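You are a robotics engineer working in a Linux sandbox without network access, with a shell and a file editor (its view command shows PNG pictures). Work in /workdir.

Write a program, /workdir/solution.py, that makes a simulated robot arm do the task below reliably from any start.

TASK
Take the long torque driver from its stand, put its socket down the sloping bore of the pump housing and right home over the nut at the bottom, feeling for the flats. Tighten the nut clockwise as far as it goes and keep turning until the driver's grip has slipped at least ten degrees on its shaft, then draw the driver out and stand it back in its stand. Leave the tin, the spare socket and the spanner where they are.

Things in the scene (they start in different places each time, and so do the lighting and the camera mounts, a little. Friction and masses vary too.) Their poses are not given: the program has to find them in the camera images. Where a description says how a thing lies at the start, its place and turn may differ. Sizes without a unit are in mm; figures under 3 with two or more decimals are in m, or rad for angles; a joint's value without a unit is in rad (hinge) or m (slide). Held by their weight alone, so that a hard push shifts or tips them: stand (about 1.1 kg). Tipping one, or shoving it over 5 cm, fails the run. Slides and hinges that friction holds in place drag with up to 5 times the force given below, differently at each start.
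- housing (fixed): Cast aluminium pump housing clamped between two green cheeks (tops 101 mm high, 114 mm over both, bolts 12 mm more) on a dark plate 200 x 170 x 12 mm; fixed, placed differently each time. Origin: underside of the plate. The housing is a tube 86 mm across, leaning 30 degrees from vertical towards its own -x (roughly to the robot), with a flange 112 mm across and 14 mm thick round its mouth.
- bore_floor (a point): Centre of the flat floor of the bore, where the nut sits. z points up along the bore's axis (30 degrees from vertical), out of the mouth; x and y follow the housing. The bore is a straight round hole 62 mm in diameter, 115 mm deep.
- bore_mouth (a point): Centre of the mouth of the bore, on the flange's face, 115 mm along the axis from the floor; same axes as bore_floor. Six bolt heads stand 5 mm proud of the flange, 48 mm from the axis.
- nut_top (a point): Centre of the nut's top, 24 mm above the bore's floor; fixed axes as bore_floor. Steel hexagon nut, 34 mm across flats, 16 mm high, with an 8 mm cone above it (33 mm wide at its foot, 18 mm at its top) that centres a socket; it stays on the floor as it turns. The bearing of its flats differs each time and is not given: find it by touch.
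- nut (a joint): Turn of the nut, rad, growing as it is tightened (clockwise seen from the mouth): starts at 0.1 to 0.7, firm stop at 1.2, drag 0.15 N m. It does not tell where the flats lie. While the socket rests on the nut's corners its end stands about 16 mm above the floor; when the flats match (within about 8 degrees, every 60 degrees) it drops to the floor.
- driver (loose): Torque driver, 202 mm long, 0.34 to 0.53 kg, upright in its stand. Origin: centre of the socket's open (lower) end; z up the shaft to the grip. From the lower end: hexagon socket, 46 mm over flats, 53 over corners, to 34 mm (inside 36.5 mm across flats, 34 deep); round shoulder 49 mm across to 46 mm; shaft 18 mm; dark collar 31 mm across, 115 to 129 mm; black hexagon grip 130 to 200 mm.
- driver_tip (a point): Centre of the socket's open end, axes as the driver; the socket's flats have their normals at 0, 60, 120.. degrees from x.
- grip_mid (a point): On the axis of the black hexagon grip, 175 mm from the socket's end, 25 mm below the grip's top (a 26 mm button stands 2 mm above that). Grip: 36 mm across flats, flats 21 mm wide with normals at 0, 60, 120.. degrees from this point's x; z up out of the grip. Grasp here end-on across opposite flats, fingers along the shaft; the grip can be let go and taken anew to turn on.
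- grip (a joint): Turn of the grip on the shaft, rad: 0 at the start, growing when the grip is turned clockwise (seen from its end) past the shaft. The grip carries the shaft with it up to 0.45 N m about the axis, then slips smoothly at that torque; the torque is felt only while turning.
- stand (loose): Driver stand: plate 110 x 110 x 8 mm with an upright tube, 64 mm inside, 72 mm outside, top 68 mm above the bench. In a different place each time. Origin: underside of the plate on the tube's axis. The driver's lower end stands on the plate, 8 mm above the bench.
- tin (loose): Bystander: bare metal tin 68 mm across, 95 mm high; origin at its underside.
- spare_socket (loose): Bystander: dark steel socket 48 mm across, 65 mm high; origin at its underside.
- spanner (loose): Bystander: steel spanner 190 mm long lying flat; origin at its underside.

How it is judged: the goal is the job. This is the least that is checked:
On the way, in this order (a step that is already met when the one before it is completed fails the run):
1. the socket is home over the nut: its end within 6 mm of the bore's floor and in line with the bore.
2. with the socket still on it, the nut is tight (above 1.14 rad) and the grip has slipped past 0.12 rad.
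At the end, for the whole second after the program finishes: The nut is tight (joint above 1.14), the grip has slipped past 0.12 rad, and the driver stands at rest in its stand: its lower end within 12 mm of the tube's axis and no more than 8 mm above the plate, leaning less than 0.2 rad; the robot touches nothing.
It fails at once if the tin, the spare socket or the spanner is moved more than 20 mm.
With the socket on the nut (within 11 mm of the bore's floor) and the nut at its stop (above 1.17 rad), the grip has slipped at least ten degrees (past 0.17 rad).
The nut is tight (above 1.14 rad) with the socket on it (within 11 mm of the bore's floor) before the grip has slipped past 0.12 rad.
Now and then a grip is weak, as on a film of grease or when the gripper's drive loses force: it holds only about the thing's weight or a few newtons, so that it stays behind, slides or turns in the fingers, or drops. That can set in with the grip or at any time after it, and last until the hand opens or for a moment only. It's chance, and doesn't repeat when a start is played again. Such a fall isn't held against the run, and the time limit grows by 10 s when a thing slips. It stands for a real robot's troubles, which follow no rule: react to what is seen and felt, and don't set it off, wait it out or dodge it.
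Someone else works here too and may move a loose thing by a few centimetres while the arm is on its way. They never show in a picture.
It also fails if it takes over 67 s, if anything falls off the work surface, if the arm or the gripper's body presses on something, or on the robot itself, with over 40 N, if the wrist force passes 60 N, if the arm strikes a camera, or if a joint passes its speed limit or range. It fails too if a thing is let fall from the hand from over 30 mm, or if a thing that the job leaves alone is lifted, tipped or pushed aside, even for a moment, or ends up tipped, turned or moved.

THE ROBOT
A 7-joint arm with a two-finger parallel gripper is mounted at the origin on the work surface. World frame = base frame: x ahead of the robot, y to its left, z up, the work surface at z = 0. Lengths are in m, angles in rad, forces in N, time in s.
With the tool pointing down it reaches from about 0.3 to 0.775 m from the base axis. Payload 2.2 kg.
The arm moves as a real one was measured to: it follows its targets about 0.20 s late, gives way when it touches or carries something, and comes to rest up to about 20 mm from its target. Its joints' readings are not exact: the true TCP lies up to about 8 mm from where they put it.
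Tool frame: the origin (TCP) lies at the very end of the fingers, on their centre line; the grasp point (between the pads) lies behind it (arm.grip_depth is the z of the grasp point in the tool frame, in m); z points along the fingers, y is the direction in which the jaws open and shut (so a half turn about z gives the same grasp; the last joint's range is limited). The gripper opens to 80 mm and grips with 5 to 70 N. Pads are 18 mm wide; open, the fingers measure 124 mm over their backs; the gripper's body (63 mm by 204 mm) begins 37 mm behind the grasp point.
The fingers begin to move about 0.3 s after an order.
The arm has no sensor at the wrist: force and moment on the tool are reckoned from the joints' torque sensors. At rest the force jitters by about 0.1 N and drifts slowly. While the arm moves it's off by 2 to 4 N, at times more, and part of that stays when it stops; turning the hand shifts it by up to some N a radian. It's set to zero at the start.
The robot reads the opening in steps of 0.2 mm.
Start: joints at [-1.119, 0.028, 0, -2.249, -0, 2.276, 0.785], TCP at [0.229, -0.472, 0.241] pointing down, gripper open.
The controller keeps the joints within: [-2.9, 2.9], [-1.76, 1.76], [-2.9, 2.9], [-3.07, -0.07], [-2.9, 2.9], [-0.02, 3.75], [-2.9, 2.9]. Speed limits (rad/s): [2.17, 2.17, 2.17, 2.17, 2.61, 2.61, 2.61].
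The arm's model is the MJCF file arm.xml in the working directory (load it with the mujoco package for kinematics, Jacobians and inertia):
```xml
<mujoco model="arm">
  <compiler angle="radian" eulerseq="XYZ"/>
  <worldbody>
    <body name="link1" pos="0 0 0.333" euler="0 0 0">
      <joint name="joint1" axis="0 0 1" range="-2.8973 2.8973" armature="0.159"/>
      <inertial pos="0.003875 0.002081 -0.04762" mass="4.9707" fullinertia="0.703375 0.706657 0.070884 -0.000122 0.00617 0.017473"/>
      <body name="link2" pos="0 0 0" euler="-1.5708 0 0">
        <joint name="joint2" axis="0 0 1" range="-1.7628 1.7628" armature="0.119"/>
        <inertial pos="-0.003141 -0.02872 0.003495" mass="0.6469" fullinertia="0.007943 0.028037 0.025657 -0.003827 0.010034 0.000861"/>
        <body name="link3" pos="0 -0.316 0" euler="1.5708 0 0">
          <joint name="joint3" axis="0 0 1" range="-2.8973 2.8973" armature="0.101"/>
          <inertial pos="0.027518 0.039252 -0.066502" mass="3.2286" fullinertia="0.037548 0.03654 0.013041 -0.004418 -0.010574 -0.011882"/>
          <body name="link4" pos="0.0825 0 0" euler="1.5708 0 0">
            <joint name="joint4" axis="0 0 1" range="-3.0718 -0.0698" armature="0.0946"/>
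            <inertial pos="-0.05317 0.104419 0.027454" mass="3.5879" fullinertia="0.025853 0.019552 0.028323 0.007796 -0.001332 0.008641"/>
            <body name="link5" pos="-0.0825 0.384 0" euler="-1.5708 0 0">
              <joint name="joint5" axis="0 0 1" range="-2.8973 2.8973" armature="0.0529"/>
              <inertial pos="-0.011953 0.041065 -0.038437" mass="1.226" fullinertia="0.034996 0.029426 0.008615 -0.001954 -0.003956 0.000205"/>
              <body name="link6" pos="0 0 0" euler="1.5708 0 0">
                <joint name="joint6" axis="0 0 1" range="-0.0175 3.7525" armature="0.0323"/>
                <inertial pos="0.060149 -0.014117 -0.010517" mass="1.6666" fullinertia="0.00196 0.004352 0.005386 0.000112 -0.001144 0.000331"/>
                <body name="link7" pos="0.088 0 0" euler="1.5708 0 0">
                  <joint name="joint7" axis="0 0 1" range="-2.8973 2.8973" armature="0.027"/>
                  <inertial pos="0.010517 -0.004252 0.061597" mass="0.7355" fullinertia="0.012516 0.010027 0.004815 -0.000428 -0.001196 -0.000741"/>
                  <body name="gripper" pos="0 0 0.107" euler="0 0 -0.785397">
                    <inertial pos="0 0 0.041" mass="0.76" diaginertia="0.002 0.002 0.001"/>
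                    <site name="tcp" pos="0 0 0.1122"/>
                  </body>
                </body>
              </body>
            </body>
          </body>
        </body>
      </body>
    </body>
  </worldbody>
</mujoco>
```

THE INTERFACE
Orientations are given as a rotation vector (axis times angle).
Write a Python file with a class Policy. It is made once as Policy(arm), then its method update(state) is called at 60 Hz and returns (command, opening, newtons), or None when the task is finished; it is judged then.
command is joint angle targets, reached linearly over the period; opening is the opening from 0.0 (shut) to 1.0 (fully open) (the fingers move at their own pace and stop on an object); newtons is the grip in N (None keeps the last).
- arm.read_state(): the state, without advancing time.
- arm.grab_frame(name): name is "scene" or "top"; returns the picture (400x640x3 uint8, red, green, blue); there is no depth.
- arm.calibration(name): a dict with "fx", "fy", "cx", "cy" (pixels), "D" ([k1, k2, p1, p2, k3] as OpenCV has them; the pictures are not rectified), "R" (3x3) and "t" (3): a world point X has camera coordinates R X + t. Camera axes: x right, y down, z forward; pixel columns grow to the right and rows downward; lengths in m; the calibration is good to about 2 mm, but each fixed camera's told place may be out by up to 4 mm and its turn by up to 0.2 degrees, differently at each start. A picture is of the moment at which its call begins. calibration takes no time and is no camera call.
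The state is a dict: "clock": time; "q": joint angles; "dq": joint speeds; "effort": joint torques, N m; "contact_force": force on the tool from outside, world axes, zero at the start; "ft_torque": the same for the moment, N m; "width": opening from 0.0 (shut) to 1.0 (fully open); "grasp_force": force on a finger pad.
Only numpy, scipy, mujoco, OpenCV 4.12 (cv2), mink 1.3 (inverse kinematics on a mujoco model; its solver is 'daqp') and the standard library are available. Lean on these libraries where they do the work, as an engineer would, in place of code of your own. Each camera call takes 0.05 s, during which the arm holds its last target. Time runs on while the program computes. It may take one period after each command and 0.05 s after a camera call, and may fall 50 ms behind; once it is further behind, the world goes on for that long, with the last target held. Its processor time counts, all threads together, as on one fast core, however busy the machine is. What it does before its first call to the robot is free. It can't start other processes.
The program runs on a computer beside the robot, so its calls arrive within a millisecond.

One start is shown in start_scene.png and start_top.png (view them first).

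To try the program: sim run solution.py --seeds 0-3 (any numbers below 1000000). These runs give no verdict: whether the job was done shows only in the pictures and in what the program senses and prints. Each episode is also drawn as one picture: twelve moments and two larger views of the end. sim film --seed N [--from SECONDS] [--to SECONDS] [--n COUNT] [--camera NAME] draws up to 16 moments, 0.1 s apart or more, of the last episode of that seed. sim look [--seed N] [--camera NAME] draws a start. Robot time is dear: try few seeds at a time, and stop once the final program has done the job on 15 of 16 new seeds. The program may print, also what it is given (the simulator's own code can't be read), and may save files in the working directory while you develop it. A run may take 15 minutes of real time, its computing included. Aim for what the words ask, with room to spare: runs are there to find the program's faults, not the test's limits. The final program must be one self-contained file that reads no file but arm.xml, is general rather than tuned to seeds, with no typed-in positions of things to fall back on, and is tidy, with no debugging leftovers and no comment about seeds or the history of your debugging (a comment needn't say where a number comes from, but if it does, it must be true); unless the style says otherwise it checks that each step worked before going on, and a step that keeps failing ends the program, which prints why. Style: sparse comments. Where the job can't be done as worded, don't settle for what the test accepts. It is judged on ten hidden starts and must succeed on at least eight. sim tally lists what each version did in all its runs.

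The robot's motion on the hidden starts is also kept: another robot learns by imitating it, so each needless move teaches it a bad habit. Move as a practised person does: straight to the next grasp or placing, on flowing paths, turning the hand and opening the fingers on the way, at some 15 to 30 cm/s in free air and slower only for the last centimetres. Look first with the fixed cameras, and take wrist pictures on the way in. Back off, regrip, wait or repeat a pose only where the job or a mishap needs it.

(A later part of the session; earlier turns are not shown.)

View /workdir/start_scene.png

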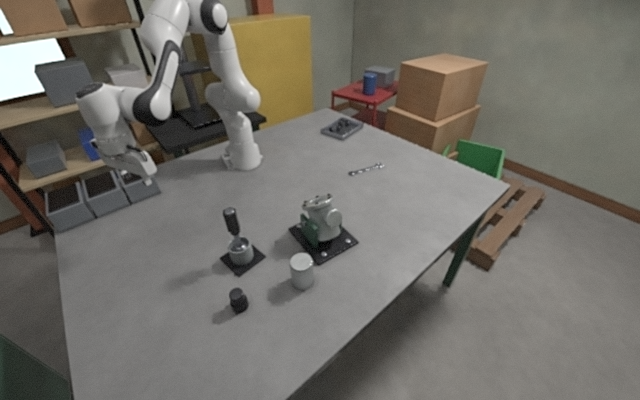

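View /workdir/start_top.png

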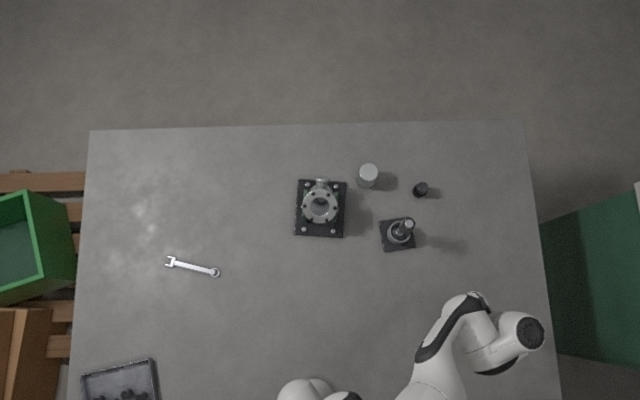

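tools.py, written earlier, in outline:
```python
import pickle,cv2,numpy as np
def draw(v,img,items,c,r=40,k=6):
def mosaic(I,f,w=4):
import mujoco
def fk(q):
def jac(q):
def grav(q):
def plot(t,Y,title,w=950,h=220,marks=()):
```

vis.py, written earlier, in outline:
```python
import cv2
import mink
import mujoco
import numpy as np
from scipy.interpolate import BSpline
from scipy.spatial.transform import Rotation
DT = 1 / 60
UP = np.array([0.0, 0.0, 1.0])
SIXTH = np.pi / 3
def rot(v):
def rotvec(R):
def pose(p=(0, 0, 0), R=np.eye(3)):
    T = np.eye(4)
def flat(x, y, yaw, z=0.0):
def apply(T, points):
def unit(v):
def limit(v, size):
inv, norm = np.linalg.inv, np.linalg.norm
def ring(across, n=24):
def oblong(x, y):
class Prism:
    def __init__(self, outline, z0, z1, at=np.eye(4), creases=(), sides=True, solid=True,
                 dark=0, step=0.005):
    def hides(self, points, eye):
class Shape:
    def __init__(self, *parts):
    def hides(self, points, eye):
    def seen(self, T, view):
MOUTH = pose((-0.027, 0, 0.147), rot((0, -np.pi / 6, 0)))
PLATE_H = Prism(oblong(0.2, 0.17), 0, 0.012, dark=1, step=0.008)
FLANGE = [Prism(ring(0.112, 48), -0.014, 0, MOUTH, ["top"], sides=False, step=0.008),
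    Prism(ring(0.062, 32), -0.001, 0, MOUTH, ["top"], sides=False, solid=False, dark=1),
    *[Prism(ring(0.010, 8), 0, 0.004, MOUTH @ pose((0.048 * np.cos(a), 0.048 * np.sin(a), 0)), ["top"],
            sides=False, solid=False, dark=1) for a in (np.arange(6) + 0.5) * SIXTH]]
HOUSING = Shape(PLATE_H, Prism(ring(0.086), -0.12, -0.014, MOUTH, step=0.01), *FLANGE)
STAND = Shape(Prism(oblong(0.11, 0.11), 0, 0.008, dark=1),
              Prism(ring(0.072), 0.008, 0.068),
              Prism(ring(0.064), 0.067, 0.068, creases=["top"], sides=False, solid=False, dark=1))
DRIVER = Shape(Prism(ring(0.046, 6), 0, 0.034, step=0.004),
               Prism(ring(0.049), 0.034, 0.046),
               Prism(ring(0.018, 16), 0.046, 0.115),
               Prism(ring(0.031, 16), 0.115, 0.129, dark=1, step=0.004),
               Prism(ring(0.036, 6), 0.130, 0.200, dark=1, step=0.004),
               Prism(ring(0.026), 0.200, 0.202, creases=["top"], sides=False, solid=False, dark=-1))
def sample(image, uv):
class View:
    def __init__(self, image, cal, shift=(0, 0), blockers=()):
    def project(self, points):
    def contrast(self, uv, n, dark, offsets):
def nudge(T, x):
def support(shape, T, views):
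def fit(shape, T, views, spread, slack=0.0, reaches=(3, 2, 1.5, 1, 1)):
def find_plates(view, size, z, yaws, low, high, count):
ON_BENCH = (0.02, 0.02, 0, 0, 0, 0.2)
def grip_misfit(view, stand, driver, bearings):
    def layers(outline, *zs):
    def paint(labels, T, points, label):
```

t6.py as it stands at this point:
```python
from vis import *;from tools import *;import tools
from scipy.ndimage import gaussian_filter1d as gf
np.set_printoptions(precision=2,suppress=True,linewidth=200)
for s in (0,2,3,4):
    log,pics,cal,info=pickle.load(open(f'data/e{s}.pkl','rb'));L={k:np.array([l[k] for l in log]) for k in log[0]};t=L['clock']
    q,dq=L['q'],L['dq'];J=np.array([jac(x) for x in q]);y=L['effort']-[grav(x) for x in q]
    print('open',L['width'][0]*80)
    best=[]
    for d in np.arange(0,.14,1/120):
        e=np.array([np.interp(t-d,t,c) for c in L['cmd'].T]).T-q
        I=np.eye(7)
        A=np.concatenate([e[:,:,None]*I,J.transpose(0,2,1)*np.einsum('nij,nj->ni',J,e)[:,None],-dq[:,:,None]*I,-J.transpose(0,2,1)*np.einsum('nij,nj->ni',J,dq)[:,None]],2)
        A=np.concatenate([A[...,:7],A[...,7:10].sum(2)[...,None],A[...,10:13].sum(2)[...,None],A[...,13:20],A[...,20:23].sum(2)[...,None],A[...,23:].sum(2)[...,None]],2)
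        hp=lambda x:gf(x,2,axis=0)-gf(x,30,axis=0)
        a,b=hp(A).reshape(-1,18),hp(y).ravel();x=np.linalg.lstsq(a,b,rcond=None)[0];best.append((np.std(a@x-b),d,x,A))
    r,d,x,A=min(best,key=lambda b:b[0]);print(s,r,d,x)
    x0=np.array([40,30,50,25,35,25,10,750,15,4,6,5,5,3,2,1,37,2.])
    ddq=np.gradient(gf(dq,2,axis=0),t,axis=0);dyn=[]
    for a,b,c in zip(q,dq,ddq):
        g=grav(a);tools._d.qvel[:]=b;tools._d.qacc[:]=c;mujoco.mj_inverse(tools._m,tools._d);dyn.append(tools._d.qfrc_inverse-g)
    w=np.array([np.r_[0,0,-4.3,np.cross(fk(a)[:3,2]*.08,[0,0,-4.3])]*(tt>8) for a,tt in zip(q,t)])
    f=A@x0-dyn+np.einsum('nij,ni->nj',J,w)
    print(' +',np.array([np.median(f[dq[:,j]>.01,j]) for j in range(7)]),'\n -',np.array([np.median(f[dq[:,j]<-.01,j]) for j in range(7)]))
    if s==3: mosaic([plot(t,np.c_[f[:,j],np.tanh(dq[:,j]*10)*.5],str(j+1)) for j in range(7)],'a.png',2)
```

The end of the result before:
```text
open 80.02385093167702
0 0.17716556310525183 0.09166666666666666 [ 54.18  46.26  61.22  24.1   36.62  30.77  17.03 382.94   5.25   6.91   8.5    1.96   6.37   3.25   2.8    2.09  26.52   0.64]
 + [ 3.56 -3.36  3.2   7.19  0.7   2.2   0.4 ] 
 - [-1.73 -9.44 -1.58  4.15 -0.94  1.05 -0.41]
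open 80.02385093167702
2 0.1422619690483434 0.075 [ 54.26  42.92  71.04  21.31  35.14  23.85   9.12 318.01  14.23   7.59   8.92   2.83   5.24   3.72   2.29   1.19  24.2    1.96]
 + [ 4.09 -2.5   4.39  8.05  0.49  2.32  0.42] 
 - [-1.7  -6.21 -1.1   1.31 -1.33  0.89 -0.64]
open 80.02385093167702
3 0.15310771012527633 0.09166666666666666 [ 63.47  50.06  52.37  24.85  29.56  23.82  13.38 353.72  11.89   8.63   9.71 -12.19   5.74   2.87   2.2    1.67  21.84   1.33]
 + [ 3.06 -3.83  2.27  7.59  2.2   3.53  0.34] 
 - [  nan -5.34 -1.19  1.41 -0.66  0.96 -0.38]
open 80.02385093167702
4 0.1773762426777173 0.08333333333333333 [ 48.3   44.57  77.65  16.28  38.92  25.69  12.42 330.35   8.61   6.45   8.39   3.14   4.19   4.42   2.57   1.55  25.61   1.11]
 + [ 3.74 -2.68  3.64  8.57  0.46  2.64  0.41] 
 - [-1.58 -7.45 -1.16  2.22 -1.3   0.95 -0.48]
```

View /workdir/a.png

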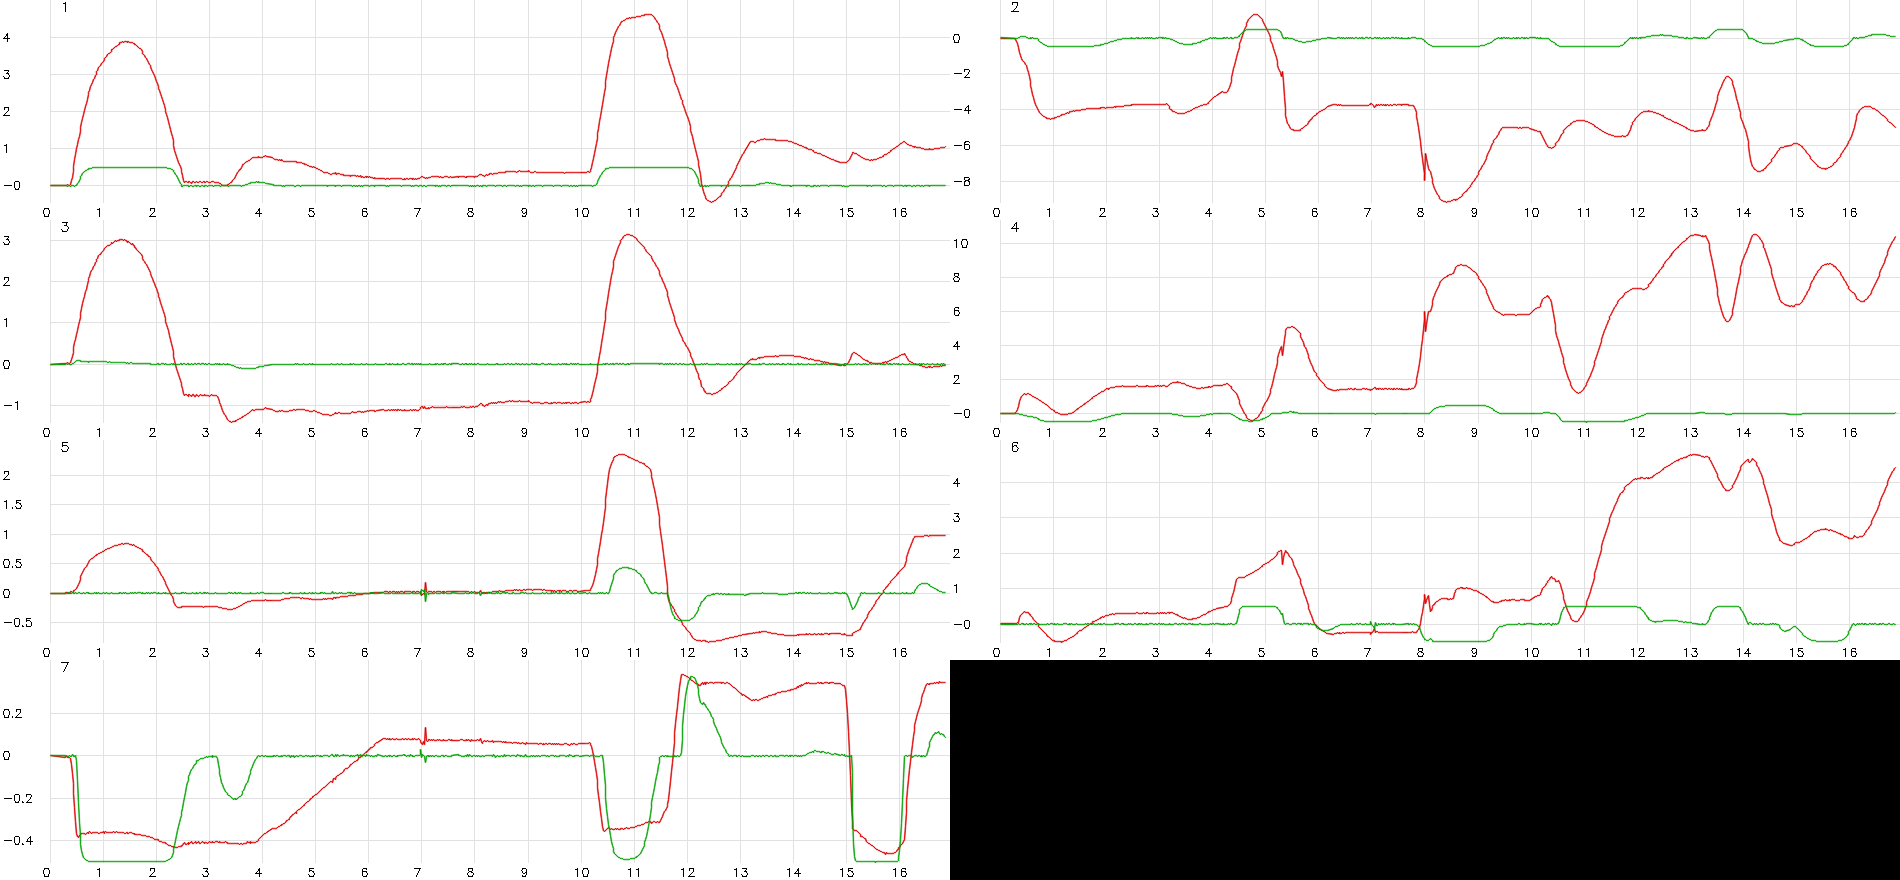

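```bash
cd /workdir; sed -i 's/10,750,15/10,400,15/' t6.py; cat >> t6.py <<'E'
    o=[]
    for r,d,x,A in best:
        f=A@x0-dyn+np.einsum('nij,ni->nj',J,w)
        o.append(np.nanmean([np.std(f[sg*dq[:,j]>.01,j]) for j in range(7) for sg in(1,-1)]))
    print(np.array(o))
E
python t6.py 2>/dev/null
```

View /workdir/a.png

```text
open 80.02385093167702
0 0.17716556310525183 0.09166666666666666 [ 54.18  46.26  61.22  24.1   36.62  30.77  17.03 382.94   5.25   6.91   8.5    1.96   6.37   3.25   2.8    2.09  26.52   0.64]
 + [ 0.47 -1.64 -0.28  2.9   0.73  1.86  0.4 ] 
 - [-0.84 -4.08 -1.24  1.63 -0.92  0.04 -0.41]
[1.05 0.97 0.88 0.8  0.72 0.64 0.57 0.5  0.43 0.37 0.34 0.35 0.4  0.45 0.52 0.58 0.65]
open 80.02385093167702
2 0.1422619690483434 0.075 [ 54.26  42.92  71.04  21.31  35.14  23.85   9.12 318.01  14.23   7.59   8.92   2.83   5.24   3.72   2.29   1.19  24.2    1.96]
 + [ 1.43 -1.29  0.57  3.    0.61  1.92  0.42] 
 - [-0.91 -3.24 -1.05  0.87 -1.19 -0.1  -0.64]
[0.98 0.9  0.82 0.75 0.67 0.6  0.53 0.46 0.4  0.34 0.31 0.31 0.35 0.4  0.46 0.52 0.59]
open 80.02385093167702
3 0.15310771012527633 0.09166666666666666 [ 63.47  50.06  52.37  24.85  29.56  23.82  13.38 353.72  11.89   8.63   9.71 -12.19   5.74   2.87   2.2    1.67  21.84   1.33]
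 + [ 0.83 -1.84 -0.2   2.73  1.19  2.32  0.34] 
 - [  nan -2.85 -1.05  0.93 -0.72 -0.09 -0.38]
[0.91 0.85 0.78 0.71 0.65 0.58 0.52 0.46 0.4  0.35 0.32 0.32 0.33 0.37 0.41 0.46 0.51]
open 80.02385093167702
4 0.1773762426777173 0.08333333333333333 [ 48.3   44.57  77.65  16.28  38.92  25.69  12.42 330.35   8.61   6.45   8.39   3.14   4.19   4.42   2.57   1.55  25.61   1.11]
 + [ 1.04 -1.33  0.11  3.02  0.61  1.93  0.41] 
 - [-0.8  -3.54 -0.93  1.11 -1.18  0.   -0.48]
[1.06 0.98 0.9  0.82 0.74 0.67 0.6  0.53 0.46 0.4  0.38 0.38 0.42 0.47 0.52 0.58 0.65]
```

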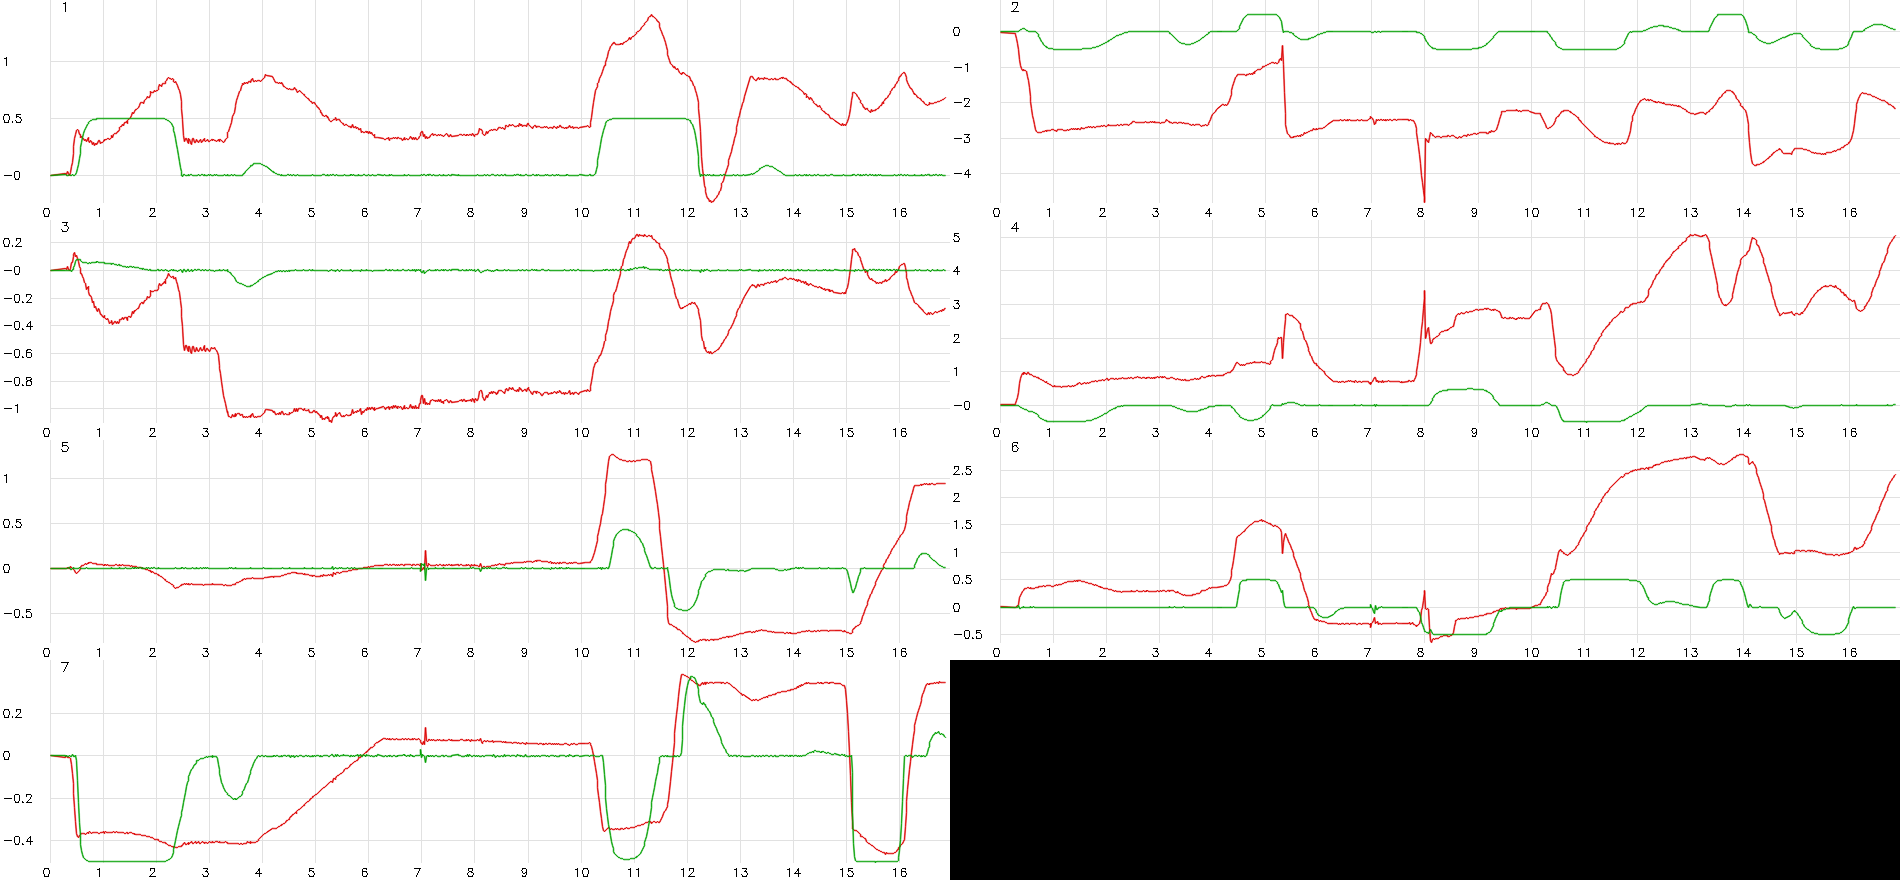

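```bash
cd /workdir; cat > ident.py <<'E'
from tools import *;import tools,sys
from scipy.ndimage import gaussian_filter1d as gf
np.set_printoptions(precision=2,suppress=True,linewidth=200)
KQ=np.diag([40,30,50,25,35,25,10.]);KX=np.diag([400]*3+[15.]*3);DQ=np.diag([4,6,5,5,3,2,1.]);DX=np.diag([37]*3+[2.]*3)
F=[];Q=[];V=[];G=[];E=[]
for s in (0,2,3,4):
    log=pickle.load(open(f'data/e{s}.pkl','rb'))[0];L={k:np.array([l[k] for l in log]) for k in log[0]};t=L['clock'];q,dq=L['q'],L['dq']
    e=np.array([np.interp(t-.087,t,c) for c in L['cmd'].T]).T-q;ddq=np.gradient(gf(dq,2,axis=0),t,axis=0)
    for i in range(len(t)):
        J=jac(q[i]);w=np.r_[0,0,-4.3,np.cross(fk(q[i])[:3,2]*.09,[0,0,-4.3])]*(t[i]>8)
        g=grav(q[i]);tools._d.qvel[:]=dq[i];tools._d.qacc[:]=ddq[i];mujoco.mj_inverse(tools._m,tools._d)
        F.append((KQ+J.T@KX@J)@e[i]-(DQ+J.T@DX@J)@dq[i]-(tools._d.qfrc_inverse-g)+J.T@w);Q.append(q[i]);V.append(dq[i]);G.append(g)
        E.append(J.T@(np.r_[L['contact_force'][i],L['ft_torque'][i]]-w))
F,Q,V,G,E=map(np.array,(F,Q,V,G,E))
for j in range(7):
    m=abs(V[:,j])>.015;B=np.c_[np.sign(V[m,j]),np.ones(m.sum())]
    for n,X in(('',B),('v',np.c_[B,V[m,j]]),('g',np.c_[B,G[m,j]]),('q',np.c_[B,Q[m,j]]),('ft',np.c_[B,E[m,j]]),('q246',np.c_[B,(Q[m]-Q[0])[:,[1,3,5]]])):
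        x=np.linalg.lstsq(X,F[m,j],rcond=None)[0];print(j+1,n,x,np.std(X@x-F[m,j]).round(2),end=' | ')
    print()
E
python ident.py
cat > t7.py <<'E'
from vis import *;from tools import *;import time
np.set_printoptions(precision=1,suppress=True,linewidth=200)
HAND=Shape(Prism(oblong(.07,.212),-.125,-.042,sides=False),Prism(ring(.11,8),-.3,-.11,sides=False),*[Prism(oblong(.028,.03),-.046,.004,pose((0,y,0)),sides=False) for y in(-.032,.032)])
class V2(View):
    def contrast(self,uv,n,dark,offsets):
        at = uv[:, None] + n[:, None] * offsets[:, None]
        g,b = (sample(i, at + 0.6 * n[:, None]) - sample(i, at - 0.6 * n[:, None]) for i in (self.grey,self.bg))
        return np.minimum(abs(g),abs(g-b)) * np.where(g * dark[:, None] < 0, 0.25, 1.0)
I=[]
for s in (0,2,3,4):
    log,pics,cal,info=pickle.load(open(f'data/e{s}.pkl','rb'))
    for k in (5,6,7):
      st,im=pics[k];F=fk(st['q']);T=F@pose((0,0,.175-.0088),np.diag([1,-1,-1])@rot(UP*np.pi/6))
      for C in (View,V2):
        V=[C(im[n],cal[n],info['hs'][n=='scene'],[(HAND,F),(HOUSING,info['H'])]) for n in cal]
        for v,n in zip(V,cal):v.bg=View(pics[0][1][n],cal[n]).grey
        t=time.process_time();D=fit(DRIVER,T,V,(.005,)*3+(.015,.015,0),0,(2,1.5,1,1,.8));t=time.process_time()-t
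        M=(info['H']@MOUTH)[:3,:3].T
        print(s,k,M@(D-T)[:3,3]*1e3,np.degrees(M@rotvec(D[:3,:3]@T[:3,:3].T)),[round(float(support(DRIVER,D,[v])),2) for v in V],round(t,3),end='   |  ')
      print()
      I+=[draw(v,im[n],[(DRIVER,D)],apply(T,[0,0,z]),r,kk)[:310,:310] for v,n,z,r,kk in zip(V,cal,(.04,.08),(22,31),(7,5))]
mosaic(I,'b.png',6)
E
OPENBLAS_NUM_THREADS=1 python t7.py
```

View /workdir/b.png

```text
1  [0.85 0.04] 0.25 | 1 v [ 0.77 -0.    0.39] 0.23 | 1 g [0.85 0.04 0.  ] 0.25 | 1 q [0.91 0.02 0.2 ] 0.23 | 1 ft [0.85 0.07 0.05] 0.24 | 1 q246 [ 0.84 -0.1  -0.51 -0.26 -0.3 ] 0.18 | 
2  [ 0.83 -2.55] 0.59 | 2 v [ 0.88 -2.55 -0.29] 0.59 | 2 g [ 0.83 -2.5   0.  ] 0.59 | 2 q [ 0.83 -2.55 -0.01] 0.59 | 2 ft [ 0.81 -2.31 -0.22] 0.49 | 2 q246 [ 0.92 -2.29  2.23 -3.94 -3.55] 0.29 | 
3  [ 0.48 -0.5 ] 0.23 | 3 v [ 0.52 -0.5  -1.61] 0.23 | 3 g [ 0.49 -0.61 -0.69] 0.16 | 3 q [  0.47  -0.41 -21.6 ] 0.21 | 3 ft [ 0.49 -0.48  0.03] 0.23 | 3 q246 [ 0.48 -0.62 -0.23 -0.14  0.81] 0.13 | 
4  [0.92 2.35] 0.86 | 4 v [0.8  2.38 0.78] 0.85 | 4 g [ 0.95 -5.27  0.36] 0.79 | 4 q [ 1.   -0.88 -1.38] 0.78 | 4 ft [ 0.93  2.26 -0.09] 0.83 | 4 q246 [ 1.06  1.82 -4.38  4.41  4.61] 0.33 | 
5  [ 0.93 -0.09] 0.25 | 5 v [ 0.88 -0.06  0.32] 0.24 | 5 g [ 0.97  0.81 -1.13] 0.19 | 5 q [0.94 0.16 0.81] 0.15 | 5 ft [ 0.92 -0.11 -0.18] 0.22 | 5 q246 [ 0.93 -0.23 -1.26  1.23 -0.24] 0.21 | 
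6  [0.87 0.98] 0.49 | 6 v [ 0.88  0.99 -0.05] 0.49 | 6 g [ 0.74 -4.04  2.  ] 0.29 | 6 q [ 0.83 -3.06  1.69] 0.32 | 6 ft [ 0.86  0.86 -0.12] 0.44 | 6 q246 [ 0.78  0.58 -1.9   1.89  2.14] 0.22 | 
7  [ 0.43 -0.02] 0.06 | 7 v [ 0.37 -0.01  0.18] 0.02 | 7 g [ 0.44  0.02 -2.74] 0.05 | 7 q [ 0.43 -0.02  0.  ] 0.06 | 7 ft [ 0.43 -0.01  0.06] 0.06 | 7 q246 [ 0.44  0.    0.02 -0.05 -0.2 ] 0.05 | 
Traceback (most recent call last):
  File "/workdir/t7.py", line 3, in <module>
    HAND=Shape(Prism(oblong(.07,.212),-.125,-.042,sides=False),Prism(ring(.11,8),-.3,-.11,sides=False),*[Prism(oblong(.028,.03),-.046,.004,pose((0,y,0)),sides=False) for y in(-.032,.032)])
               ~~~~~^^^^^^^^^^^^^^^^^^^^^^^^^^^^^^^^^^^^^^^^^^
  File "/workdir/vis.py", line 78, in __init__
    self.edges = rows[:, :12].reshape(-1, 4, 3) @ at[:3, :3].T
                 ~~~~^^^^^^^^
IndexError: too many indices for array: array is 1-dimensional, but 2 were indexed
```

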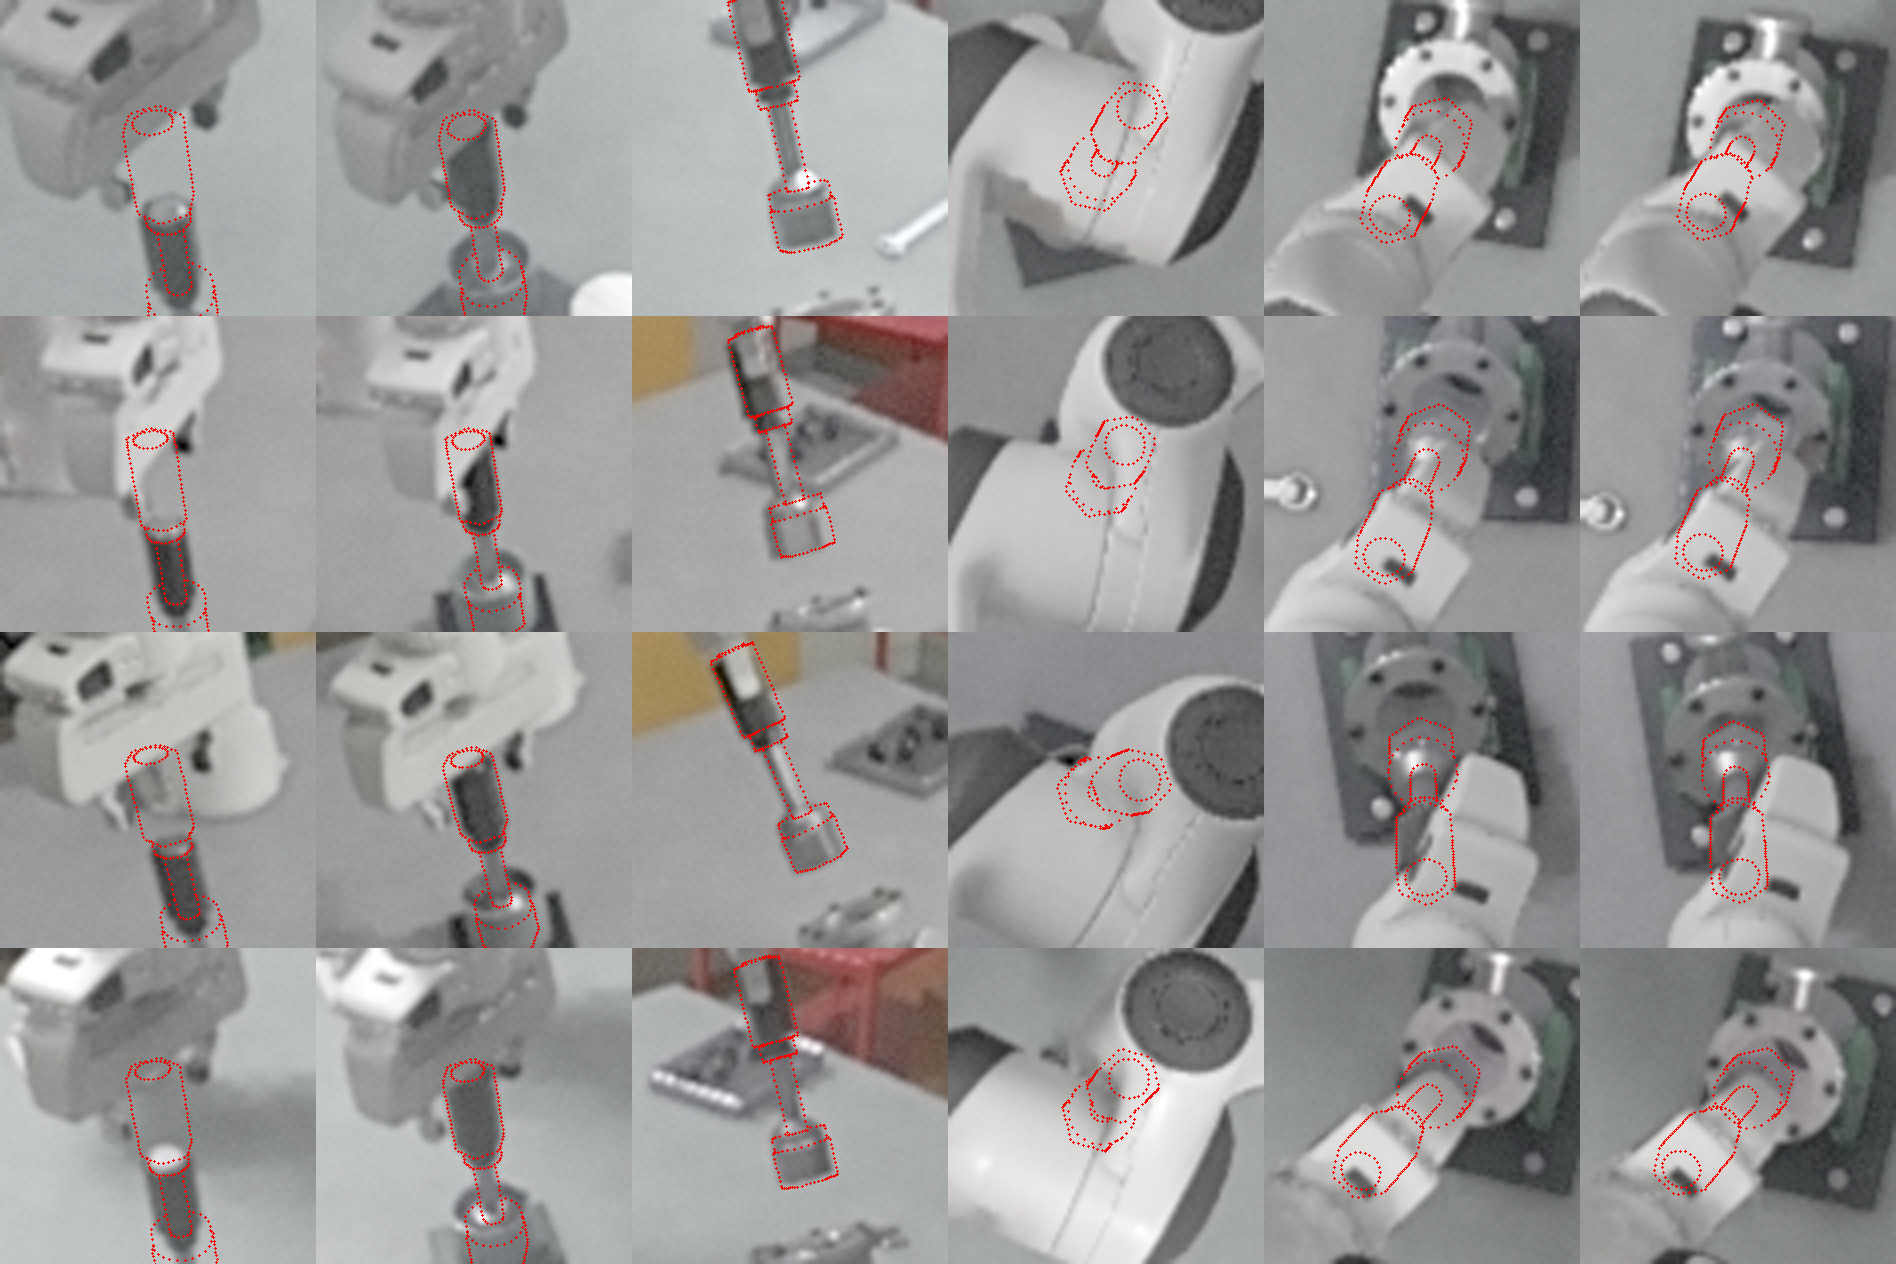

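```bash
cd /workdir; cat > ident.py <<'E'
from tools import *;import tools,sys
from scipy.ndimage import gaussian_filter1d as gf
from scipy.optimize import least_squares
np.set_printoptions(precision=3,suppress=True,linewidth=200)
KQ=np.array([40,30,50,25,35,25,10.]);DQ=np.array([4,6,5,5,3,2,1.])
R=[]
for k,s in enumerate((0,2,3,4)):
    log=pickle.load(open(f'data/e{s}.pkl','rb'))[0];L={k:np.array([l[k] for l in log]) for k in log[0]};t=L['clock'];q,dq=L['q'],L['dq']
    ddq=np.gradient(gf(dq,2,axis=0),t,axis=0);dyn=[];X=[];Js=[];Z=[]
    for i in range(len(t)):
        J=jac(q[i]);z=fk(q[i])[:3,2];g=grav(q[i]);tools._d.qvel[:]=dq[i];tools._d.qacc[:]=ddq[i];mujoco.mj_inverse(tools._m,tools._d)
        dyn.append(tools._d.qfrc_inverse-g);Js.append(J);Z.append(z)
        a,b=J[2],J[3:].T@np.cross(z,[0,0,1]);h=t[i]>8
        X.append(np.c_[np.diag(np.sign(dq[i])),np.eye(7),a,b,b*h,np.outer(a,np.eye(4)[k])*h,np.diag(q[i]-[0,0,0,-2.25,0,2.28,0])])
    R.append((t,L,*map(np.array,(dyn,X,Js,Z))))
def res(p,n,show=0):
    Y=[];A=[]
    for t,L,dyn,X,J,Z in R:
        e=np.array([np.interp(t-p[0],t,c) for c in L['cmd'].T]).T-L['q'];dq=L['dq']
        J=J.copy();J[:,:3]+=np.cross(J[:,3:],Z[:,:,None]*p[1],axis=1)
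        w=np.einsum('nij,nj->ni',J,e)*np.repeat(p[2:4],3)-np.einsum('nij,nj->ni',J,dq)*np.repeat(p[4:6],3)
        y=KQ*e-DQ*dq+np.einsum('nij,ni->nj',J,w)-dyn;m=abs(dq)>.015;Y.append(y[m]);A.append(X[m][:,:n])
    A,Y=np.vstack(A),np.concatenate(Y);x=np.linalg.lstsq(A,Y,rcond=None)[0]
    if show:print(p,np.std(A@x-Y),'\n',x[:7],'\n',x[7:14],'\n',x[14:21],x[21:])
    return A@x-Y
for n in(21,28):
  res(np.array([.087,0,400,15,37,2]),n,1);res(np.array([.087,-.112,400,15,37,2]),n,1)
  f=lambda p:np.r_[p[:3],15,p[3],2]
  res(f(least_squares(lambda p:res(f(p),n),[.087,0,400,37],x_scale=[.01,.1,100,10]).x),n,1)
E
python ident.py; sed -i '3s/,sides=False/,step=.1/g' t7.py;OPENBLAS_NUM_THREADS=1 python t7.py
```

View /workdir/b.png

```text
[  0.087   0.    400.     15.     37.      2.   ] 0.2545912115073986 
 [0.847 0.891 0.5   0.997 0.929 0.732 0.426] 
 [ 0.04   0.083 -0.562 -0.04   0.241  0.089 -0.019] 
 [ 4.466  4.621 -2.084  4.593  4.327  4.245  4.962] []
[  0.087  -0.112 400.     15.     37.      2.   ] 0.15974865833447327 
 [0.845 1.112 0.589 0.927 0.874 0.713 0.426] 
 [ 0.054 -0.305 -0.467 -0.045  0.061  0.105 -0.019] 
 [ 3.573 -1.253  1.883  4.937  4.335  4.345  4.846] []
[  0.09   -0.101 380.317  15.     34.074   2.   ] 0.15376161802372032 
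 [0.797 1.044 0.539 0.889 0.863 0.7   0.406] 
 [ 0.03  -0.284 -0.506 -0.027  0.094  0.094 -0.003] 
 [ 3.479 -0.427  1.269  4.633  4.102  4.09   4.603] []
[  0.087   0.    400.     15.     37.      2.   ] 0.23927664648791516 
 [0.911 0.888 0.498 1.019 0.925 0.74  0.426] 
 [ 0.025 -1.845 -0.541  1.562  0.155  0.438 -0.02 ] 
 [ 0.71   6.221 -2.953  4.797  4.324  4.271  5.022] [ 0.197 -1.126 -7.709 -0.495 -0.464 -0.25   0.004]
[  0.087  -0.112 400.     15.     37.      2.   ] 0.15376912097534773 
 [0.912 1.115 0.577 0.932 0.872 0.714 0.426] 
 [ 0.039  0.177 -0.364 -0.455  0.042  0.029 -0.02 ] 
 [ 4.529 -1.275  1.697  4.911  4.267  4.242  4.796] [  0.206   0.331 -24.627  -0.076  -0.007   0.025   0.004]
[  0.093  -0.107 382.416  15.     33.761   2.   ] 0.13988115070645668 
 [0.858 1.042 0.482 0.873 0.846 0.684 0.384] 
 [-0.041  0.695 -0.423 -0.869  0.09  -0.072  0.   ] 
 [ 5.429 -0.926  1.303  4.563  3.964  3.876  4.489] [  0.363   0.671 -28.881  -0.091   0.051   0.052   0.047]
0 5 [-1.9 -1.   3.8] [-0.6  0.1  0.3] [0.47, 0.76] 0.008   |  0 5 [-2.2 -1.1  3.8] [-0.5  0.1  0.3] [0.4, 0.73] 0.007   |  
0 6 [-2.8  0.4  3.5] [-0.4 -0.   0.2] [0.47, 0.8] 0.006   |  0 6 [-2.  -0.4  3.6] [-0.5  0.   0.3] [0.17, 0.79] 0.007   |  
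0 7 [0.4 2.9 4.4] [ 0.6 -0.6 -0.4] [0.54, 0.73] 0.006   |  0 7 [-2.3  4.1  3.9] [ 0.5 -0.6 -0.3] [0.59, 0.72] 0.007   |  
2 5 [-2.1 -0.4 -1.2] [ 0.3 -0.2 -0.2] [0.23, 0.54] 0.007   |  2 5 [-2.2 -0.6 -1. ] [ 0.3 -0.2 -0.2] [0.2, 0.48] 0.007   |  
2 6 [-1.7 -1.1 -0.9] [ 0.2 -0.2 -0.1] [0.31, 0.49] 0.007   |  2 6 [-2.4 -0.6 -0.8] [ 0.3 -0.3 -0.2] [0.25, 0.44] 0.007   |  
2 7 [-1.6 -4.3  0.2] [-0.2 -0.   0.1] [0.36, 0.67] 0.007   |  2 7 [-2.1 -3.9  0. ] [-0.2 -0.1  0.1] [0.26, 0.64] 0.007   |  
3 5 [-4.  -0.9 -1.7] [-0.5  0.2  0.3] [0.56, 0.72] 0.007   |  3 5 [-4.  -0.9 -1.8] [-0.5  0.3  0.3] [0.53, 0.71] 0.008   |  
3 6 [-2.7 -1.6 -1.1] [-0.6  0.1  0.3] [0.51, 0.74] 0.006   |  3 6 [-3.1 -1.5 -1.2] [-0.6  0.2  0.3] [0.42, 0.73] 0.007   |  
3 7 [-4.   3.  -1.4] [ 0.2 -0.3 -0.1] [0.3, 0.68] 0.006   |  3 7 [-4.4  3.4 -1.3] [ 0.1 -0.2 -0.1] [0.0, 0.66] 0.006   |  
4 5 [-2.6 -1.3  2.8] [-0.4  0.1  0.3] [0.33, 0.62] 0.007   |  4 5 [-2.8 -1.2  2.7] [-0.4  0.1  0.2] [0.32, 0.53] 0.007   |  
4 6 [ 1.  -4.3  3.7] [-0.3 -0.1  0.2] [0.32, 0.64] 0.007   |  4 6 [-2.4 -2.   4. ] [-0.3 -0.   0.2] [0.22, 0.61] 0.007   |  
4 7 [-4.4  2.4  2.6] [ 0.3 -0.3 -0.2] [0.48, 0.67] 0.007   |  4 7 [-3.4  1.6  2.6] [ 0.2 -0.4 -0.1] [0.41, 0.6] 0.007   |
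```

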